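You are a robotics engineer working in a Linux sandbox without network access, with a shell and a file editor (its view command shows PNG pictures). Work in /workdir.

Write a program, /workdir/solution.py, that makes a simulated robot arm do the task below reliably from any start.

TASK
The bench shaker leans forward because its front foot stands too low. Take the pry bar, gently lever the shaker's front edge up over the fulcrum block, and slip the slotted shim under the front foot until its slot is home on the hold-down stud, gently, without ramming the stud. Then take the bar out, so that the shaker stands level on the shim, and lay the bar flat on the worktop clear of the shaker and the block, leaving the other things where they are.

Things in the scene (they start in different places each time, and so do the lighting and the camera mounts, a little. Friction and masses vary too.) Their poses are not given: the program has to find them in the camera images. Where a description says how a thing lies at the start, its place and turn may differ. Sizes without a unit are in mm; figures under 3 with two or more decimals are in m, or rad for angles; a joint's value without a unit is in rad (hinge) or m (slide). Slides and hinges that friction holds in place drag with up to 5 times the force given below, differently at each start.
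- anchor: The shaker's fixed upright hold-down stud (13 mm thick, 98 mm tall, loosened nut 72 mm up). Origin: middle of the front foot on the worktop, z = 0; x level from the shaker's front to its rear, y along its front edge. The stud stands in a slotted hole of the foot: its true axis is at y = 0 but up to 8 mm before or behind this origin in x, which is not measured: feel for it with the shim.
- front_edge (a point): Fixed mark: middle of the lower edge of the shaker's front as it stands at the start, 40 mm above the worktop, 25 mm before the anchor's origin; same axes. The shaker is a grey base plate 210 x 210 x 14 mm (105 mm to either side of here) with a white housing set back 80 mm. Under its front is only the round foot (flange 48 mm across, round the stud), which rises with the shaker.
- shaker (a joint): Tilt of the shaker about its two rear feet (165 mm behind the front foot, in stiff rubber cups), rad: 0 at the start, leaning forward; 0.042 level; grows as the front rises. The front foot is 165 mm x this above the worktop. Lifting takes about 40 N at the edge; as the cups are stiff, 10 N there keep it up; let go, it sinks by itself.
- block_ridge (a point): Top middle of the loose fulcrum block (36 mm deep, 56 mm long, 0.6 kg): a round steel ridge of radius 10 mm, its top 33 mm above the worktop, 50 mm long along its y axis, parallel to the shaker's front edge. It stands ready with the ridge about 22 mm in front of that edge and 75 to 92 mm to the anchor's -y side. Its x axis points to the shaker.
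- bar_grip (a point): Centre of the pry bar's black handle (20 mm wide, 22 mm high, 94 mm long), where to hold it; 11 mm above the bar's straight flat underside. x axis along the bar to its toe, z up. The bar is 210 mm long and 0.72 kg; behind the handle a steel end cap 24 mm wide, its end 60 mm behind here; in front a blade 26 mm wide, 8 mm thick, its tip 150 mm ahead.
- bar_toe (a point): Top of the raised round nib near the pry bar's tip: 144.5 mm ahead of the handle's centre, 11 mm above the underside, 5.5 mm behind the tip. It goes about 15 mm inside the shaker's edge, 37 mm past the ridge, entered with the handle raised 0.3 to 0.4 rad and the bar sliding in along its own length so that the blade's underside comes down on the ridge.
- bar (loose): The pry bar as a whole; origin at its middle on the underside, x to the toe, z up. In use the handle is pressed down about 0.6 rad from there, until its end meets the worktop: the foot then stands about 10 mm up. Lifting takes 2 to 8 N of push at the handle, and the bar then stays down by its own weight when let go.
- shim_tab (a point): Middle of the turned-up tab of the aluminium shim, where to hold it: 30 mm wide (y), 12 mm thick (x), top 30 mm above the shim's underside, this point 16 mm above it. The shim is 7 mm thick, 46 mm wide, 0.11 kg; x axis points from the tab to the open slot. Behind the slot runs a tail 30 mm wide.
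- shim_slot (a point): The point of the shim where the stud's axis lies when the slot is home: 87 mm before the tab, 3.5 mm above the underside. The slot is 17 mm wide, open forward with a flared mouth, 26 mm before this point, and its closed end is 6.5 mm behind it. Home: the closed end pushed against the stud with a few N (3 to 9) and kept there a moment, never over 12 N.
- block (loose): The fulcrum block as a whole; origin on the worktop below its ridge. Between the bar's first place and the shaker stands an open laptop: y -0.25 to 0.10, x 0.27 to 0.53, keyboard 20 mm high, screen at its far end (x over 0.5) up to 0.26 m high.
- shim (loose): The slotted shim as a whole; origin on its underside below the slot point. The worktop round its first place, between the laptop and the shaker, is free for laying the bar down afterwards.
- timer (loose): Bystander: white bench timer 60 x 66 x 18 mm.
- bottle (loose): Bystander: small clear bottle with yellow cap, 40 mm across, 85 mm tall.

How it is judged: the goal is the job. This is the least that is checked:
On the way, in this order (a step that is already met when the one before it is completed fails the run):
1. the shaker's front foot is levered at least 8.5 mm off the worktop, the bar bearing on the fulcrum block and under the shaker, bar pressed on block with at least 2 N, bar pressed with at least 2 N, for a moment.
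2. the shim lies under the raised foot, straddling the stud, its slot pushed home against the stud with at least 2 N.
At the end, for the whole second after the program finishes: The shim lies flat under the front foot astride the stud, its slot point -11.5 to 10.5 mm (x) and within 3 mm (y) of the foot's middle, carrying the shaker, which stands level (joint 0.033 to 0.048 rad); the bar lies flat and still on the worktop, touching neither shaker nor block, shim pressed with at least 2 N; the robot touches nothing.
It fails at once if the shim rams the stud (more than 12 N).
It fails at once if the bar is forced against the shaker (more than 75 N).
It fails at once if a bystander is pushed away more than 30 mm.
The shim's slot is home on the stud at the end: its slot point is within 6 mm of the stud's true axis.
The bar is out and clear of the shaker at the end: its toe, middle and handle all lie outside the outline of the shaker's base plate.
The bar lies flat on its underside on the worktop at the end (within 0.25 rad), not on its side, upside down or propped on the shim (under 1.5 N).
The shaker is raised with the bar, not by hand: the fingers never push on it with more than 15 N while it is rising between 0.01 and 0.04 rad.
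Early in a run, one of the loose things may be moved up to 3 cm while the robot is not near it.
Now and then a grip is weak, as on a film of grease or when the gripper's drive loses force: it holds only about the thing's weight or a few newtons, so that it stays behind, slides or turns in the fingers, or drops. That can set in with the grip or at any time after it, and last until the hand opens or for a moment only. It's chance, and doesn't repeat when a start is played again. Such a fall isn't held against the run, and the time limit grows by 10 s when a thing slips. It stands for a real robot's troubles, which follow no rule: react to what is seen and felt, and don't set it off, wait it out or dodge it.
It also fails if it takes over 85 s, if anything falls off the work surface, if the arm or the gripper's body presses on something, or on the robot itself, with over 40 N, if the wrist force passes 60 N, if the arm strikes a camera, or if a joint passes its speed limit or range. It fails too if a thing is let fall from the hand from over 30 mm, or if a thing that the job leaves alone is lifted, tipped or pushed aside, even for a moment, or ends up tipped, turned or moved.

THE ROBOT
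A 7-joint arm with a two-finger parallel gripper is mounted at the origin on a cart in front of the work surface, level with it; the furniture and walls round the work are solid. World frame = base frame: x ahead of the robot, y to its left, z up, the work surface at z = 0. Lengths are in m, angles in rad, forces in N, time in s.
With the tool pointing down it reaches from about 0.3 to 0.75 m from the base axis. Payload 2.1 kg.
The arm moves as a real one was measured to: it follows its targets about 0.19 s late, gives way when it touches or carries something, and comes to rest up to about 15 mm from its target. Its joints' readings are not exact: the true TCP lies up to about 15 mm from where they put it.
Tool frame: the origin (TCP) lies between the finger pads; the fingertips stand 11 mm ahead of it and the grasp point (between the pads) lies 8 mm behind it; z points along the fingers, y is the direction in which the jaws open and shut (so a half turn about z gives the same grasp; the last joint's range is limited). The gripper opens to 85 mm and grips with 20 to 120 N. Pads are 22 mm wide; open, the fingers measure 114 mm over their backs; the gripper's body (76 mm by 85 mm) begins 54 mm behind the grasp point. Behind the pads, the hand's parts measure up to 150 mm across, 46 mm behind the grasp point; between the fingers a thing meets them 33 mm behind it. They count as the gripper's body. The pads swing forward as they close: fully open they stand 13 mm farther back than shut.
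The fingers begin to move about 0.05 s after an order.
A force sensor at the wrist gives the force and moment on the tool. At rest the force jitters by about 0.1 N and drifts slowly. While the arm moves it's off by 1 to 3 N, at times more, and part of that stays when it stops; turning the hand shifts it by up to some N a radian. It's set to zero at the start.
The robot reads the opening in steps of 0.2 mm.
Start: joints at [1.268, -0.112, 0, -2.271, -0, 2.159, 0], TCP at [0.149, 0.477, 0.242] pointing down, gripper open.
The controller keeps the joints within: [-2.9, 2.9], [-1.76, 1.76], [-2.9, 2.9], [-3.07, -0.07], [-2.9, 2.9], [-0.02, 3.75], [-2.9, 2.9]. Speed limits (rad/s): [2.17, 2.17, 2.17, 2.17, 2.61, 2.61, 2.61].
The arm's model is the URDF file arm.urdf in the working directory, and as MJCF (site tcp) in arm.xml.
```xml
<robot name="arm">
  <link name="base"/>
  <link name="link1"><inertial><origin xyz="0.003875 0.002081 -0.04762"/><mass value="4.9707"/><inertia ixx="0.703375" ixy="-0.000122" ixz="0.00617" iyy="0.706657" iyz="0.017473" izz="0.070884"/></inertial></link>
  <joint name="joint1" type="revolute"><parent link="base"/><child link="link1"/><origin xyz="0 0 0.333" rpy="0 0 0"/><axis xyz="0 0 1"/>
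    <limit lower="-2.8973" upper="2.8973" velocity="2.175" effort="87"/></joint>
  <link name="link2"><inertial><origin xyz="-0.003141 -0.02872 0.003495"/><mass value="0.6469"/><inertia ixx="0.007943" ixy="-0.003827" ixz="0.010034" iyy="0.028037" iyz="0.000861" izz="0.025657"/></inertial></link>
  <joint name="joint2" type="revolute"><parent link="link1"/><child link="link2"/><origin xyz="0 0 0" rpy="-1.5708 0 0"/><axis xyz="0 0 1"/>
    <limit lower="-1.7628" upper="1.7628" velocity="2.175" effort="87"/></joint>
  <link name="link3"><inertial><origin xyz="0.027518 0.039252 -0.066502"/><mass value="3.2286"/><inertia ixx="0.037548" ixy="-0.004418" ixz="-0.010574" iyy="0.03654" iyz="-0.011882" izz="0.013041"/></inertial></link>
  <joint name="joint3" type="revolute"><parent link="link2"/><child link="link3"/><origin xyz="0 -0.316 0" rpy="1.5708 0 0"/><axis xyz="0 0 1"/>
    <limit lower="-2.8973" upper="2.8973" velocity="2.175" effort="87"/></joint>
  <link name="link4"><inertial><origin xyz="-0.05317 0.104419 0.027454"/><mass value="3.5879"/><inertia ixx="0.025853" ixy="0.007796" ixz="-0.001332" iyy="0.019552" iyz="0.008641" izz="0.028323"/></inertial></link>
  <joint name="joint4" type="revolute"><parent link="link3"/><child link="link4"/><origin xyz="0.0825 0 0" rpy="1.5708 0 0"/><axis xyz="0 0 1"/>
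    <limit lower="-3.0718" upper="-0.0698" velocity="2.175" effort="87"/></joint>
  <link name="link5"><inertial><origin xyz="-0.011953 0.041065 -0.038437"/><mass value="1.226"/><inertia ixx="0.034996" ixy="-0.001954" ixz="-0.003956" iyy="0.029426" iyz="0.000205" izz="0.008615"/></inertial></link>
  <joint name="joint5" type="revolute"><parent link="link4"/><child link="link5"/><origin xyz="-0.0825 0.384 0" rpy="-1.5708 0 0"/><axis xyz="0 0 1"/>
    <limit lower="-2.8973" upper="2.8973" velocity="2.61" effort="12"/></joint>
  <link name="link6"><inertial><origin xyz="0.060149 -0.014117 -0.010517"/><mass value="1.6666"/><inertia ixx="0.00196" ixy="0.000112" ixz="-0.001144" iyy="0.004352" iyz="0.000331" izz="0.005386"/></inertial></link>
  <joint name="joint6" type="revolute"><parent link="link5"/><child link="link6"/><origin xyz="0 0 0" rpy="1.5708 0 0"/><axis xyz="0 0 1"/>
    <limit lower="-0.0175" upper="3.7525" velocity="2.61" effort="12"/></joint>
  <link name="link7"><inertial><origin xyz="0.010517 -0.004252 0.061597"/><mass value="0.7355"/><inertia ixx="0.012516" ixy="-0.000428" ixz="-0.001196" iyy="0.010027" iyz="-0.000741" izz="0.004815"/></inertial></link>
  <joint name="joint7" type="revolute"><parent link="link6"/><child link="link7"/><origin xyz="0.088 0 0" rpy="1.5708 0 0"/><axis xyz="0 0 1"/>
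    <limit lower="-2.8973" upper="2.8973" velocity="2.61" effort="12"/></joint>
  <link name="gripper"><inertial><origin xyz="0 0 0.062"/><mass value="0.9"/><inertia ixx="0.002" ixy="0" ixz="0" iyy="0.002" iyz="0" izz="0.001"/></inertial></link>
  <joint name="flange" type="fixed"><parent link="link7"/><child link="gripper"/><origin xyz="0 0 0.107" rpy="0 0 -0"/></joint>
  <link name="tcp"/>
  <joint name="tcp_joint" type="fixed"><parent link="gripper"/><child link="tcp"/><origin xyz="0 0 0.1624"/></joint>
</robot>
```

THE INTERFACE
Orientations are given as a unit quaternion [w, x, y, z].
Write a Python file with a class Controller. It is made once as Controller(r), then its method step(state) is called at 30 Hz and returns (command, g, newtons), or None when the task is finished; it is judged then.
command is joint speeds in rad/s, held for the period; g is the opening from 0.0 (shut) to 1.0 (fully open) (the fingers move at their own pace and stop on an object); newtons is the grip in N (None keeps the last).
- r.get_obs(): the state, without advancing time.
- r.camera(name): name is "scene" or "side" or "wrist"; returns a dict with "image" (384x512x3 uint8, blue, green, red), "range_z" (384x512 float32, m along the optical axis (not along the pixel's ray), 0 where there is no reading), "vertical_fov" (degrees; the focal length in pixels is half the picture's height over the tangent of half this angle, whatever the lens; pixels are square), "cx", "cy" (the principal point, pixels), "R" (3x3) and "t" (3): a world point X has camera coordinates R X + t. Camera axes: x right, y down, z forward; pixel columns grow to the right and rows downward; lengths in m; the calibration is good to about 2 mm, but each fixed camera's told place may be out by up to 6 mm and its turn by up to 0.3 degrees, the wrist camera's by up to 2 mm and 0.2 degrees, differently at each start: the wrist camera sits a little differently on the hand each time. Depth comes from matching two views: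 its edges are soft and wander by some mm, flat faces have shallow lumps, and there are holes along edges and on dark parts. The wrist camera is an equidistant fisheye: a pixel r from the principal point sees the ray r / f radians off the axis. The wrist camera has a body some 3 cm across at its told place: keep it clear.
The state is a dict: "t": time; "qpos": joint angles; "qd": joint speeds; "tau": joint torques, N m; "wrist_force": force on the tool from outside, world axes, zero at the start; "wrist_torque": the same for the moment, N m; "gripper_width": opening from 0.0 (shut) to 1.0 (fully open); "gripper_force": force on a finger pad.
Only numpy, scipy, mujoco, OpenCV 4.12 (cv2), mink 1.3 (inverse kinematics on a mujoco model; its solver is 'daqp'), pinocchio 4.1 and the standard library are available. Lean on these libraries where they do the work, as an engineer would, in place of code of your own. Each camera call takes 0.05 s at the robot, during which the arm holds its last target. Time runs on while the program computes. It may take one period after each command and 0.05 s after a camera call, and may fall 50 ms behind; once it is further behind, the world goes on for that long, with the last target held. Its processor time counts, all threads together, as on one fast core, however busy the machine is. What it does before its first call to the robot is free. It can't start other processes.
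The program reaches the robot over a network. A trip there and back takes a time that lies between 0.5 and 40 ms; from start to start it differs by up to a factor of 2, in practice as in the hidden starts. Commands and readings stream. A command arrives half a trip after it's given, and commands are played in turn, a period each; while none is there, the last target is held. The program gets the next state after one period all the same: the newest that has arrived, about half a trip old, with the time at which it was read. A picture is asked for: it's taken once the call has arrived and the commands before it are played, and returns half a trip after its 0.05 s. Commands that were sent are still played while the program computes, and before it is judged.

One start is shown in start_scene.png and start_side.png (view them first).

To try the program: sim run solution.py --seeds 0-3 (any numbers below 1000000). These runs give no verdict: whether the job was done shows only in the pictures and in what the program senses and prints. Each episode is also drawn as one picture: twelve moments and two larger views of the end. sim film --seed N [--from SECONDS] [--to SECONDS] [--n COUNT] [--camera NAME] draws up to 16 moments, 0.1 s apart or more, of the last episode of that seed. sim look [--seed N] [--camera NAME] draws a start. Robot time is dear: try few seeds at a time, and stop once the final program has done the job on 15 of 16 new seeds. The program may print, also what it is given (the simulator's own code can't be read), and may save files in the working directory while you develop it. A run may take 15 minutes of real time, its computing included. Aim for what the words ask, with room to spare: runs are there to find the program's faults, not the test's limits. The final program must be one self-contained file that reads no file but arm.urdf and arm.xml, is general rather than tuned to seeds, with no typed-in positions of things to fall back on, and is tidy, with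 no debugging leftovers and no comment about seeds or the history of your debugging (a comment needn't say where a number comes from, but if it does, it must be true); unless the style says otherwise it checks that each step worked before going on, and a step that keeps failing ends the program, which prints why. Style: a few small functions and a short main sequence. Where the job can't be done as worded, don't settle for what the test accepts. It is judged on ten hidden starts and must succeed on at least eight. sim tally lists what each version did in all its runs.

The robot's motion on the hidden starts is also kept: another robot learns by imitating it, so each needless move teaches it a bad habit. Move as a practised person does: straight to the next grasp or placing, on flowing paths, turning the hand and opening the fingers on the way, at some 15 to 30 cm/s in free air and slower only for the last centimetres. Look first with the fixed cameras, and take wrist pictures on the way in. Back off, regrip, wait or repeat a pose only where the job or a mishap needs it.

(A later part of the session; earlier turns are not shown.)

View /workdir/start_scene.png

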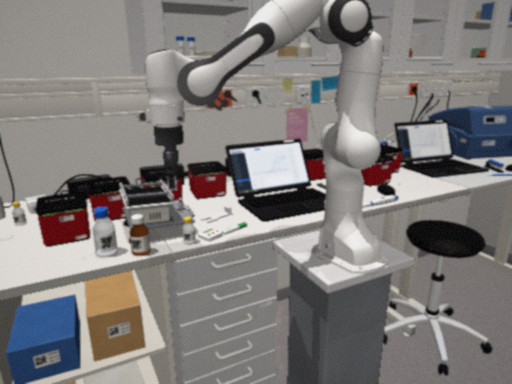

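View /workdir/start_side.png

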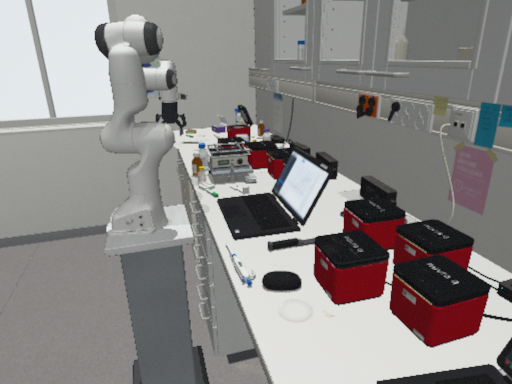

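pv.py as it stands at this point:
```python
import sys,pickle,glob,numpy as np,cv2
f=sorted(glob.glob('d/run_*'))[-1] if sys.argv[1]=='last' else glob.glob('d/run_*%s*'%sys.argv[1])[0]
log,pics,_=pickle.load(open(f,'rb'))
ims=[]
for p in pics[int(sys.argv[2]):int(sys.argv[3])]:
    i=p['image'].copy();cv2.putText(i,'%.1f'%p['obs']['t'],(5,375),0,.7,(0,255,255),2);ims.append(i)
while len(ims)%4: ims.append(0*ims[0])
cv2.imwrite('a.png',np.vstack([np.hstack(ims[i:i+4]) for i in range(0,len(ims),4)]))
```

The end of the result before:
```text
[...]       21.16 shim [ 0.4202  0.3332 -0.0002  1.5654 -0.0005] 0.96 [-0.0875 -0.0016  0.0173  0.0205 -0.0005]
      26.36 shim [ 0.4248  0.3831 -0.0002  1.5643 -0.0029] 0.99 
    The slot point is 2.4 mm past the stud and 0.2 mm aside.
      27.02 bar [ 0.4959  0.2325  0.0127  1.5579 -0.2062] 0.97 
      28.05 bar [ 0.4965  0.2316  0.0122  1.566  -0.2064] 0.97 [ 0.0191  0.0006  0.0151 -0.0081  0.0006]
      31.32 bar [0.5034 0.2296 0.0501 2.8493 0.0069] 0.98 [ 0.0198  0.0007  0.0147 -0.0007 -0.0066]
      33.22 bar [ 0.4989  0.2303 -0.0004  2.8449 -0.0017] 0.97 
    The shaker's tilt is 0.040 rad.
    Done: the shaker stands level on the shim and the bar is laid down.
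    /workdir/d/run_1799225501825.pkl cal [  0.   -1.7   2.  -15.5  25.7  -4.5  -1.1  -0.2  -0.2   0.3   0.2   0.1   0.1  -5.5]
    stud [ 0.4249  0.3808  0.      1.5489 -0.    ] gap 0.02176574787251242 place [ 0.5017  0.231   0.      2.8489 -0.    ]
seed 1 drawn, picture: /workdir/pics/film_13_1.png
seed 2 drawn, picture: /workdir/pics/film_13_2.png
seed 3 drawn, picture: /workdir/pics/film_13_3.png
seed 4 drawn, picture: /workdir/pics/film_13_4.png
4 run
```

```bash
cd /workdir; python pv.py 501825 2 18
```

View /workdir/a.png

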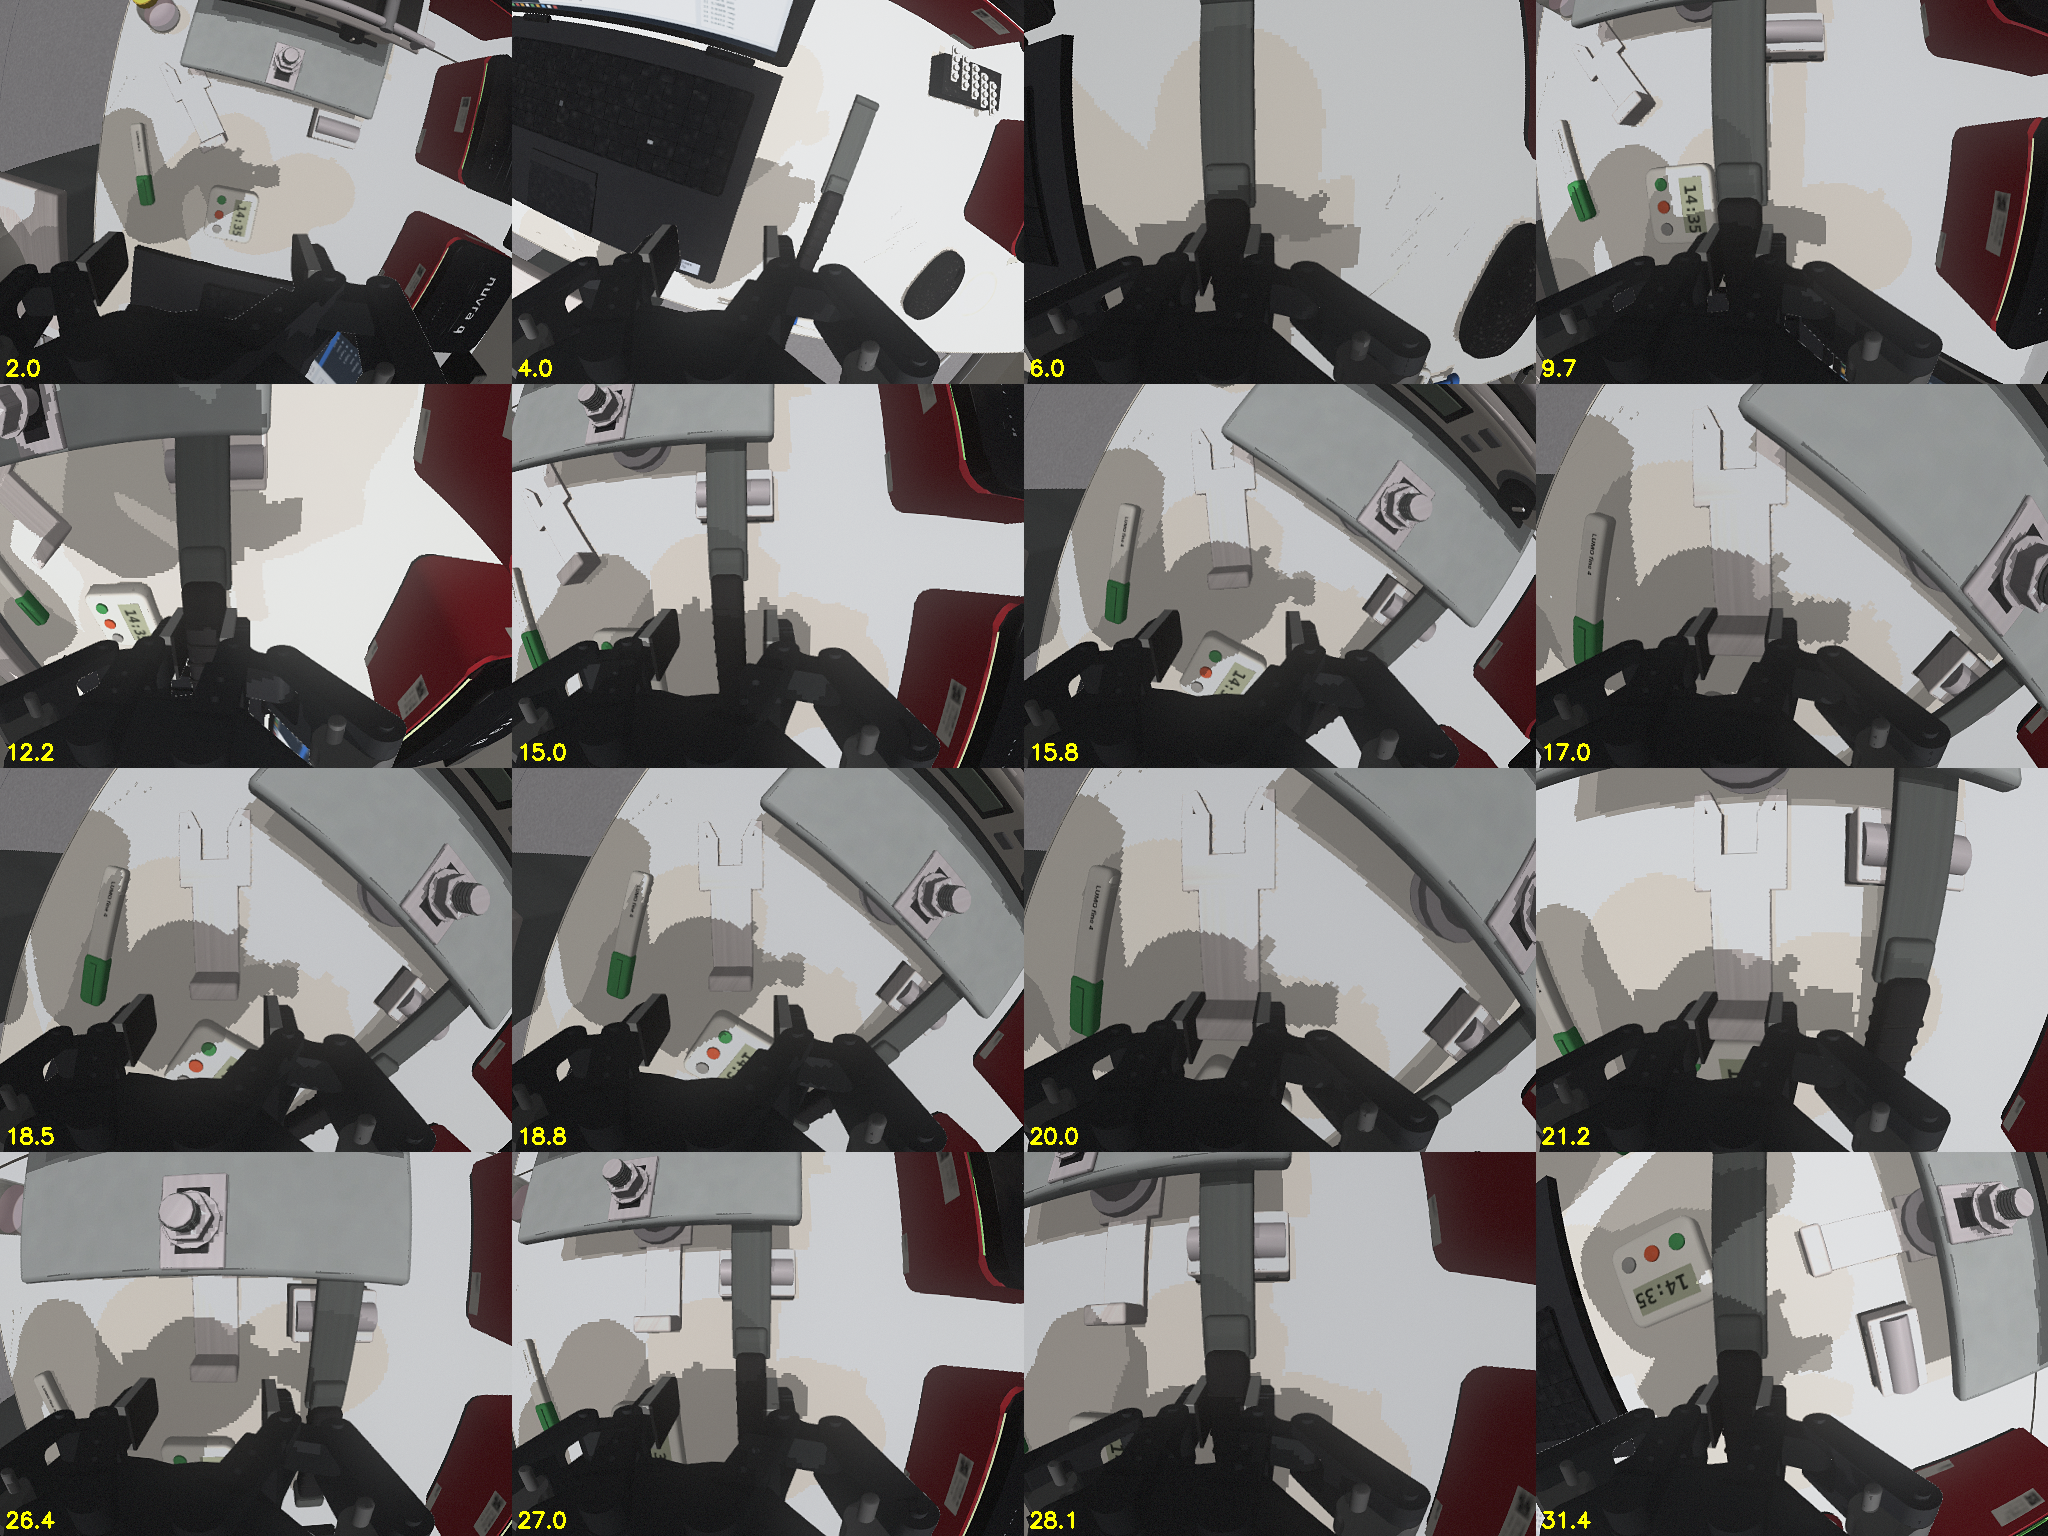

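```bash
cd /workdir; rm -f pics/look_*; time (for s in $(seq 5 44); do sim look --seed $s --camera side; done > looks.txt); tail -2 looks.txt; python - <<'E'
import cv2,numpy as np
fs=[l.split()[-1] for l in open('/workdir/looks.txt')]
ims=[cv2.imread(f) for f in fs];print(ims[0].shape)
k=ims[0].shape[1]/512
c=[]
for i,m in enumerate(ims):
    a=cv2.resize(m[int(135*k):int(290*k),int(180*k):int(335*k)],(372,372),interpolation=cv2.INTER_CUBIC);cv2.putText(a,str(i+5),(5,20),0,.7,(0,255,255),2);c.append(a)
for n,o in(('a',0),('b',20)): cv2.imwrite('/workdir/%s.png'%n,np.vstack([np.hstack(c[o+i:o+i+5]) for i in range(0,20,5)]))
E
```

View /workdir/a.png

View /workdir/b.png

```text
picture: /workdir/pics/look_40.png
picture: /workdir/pics/look_41.png
(384, 512, 3)

real	2m52.749s
user	0m1.304s
sys	0m0.282s
```

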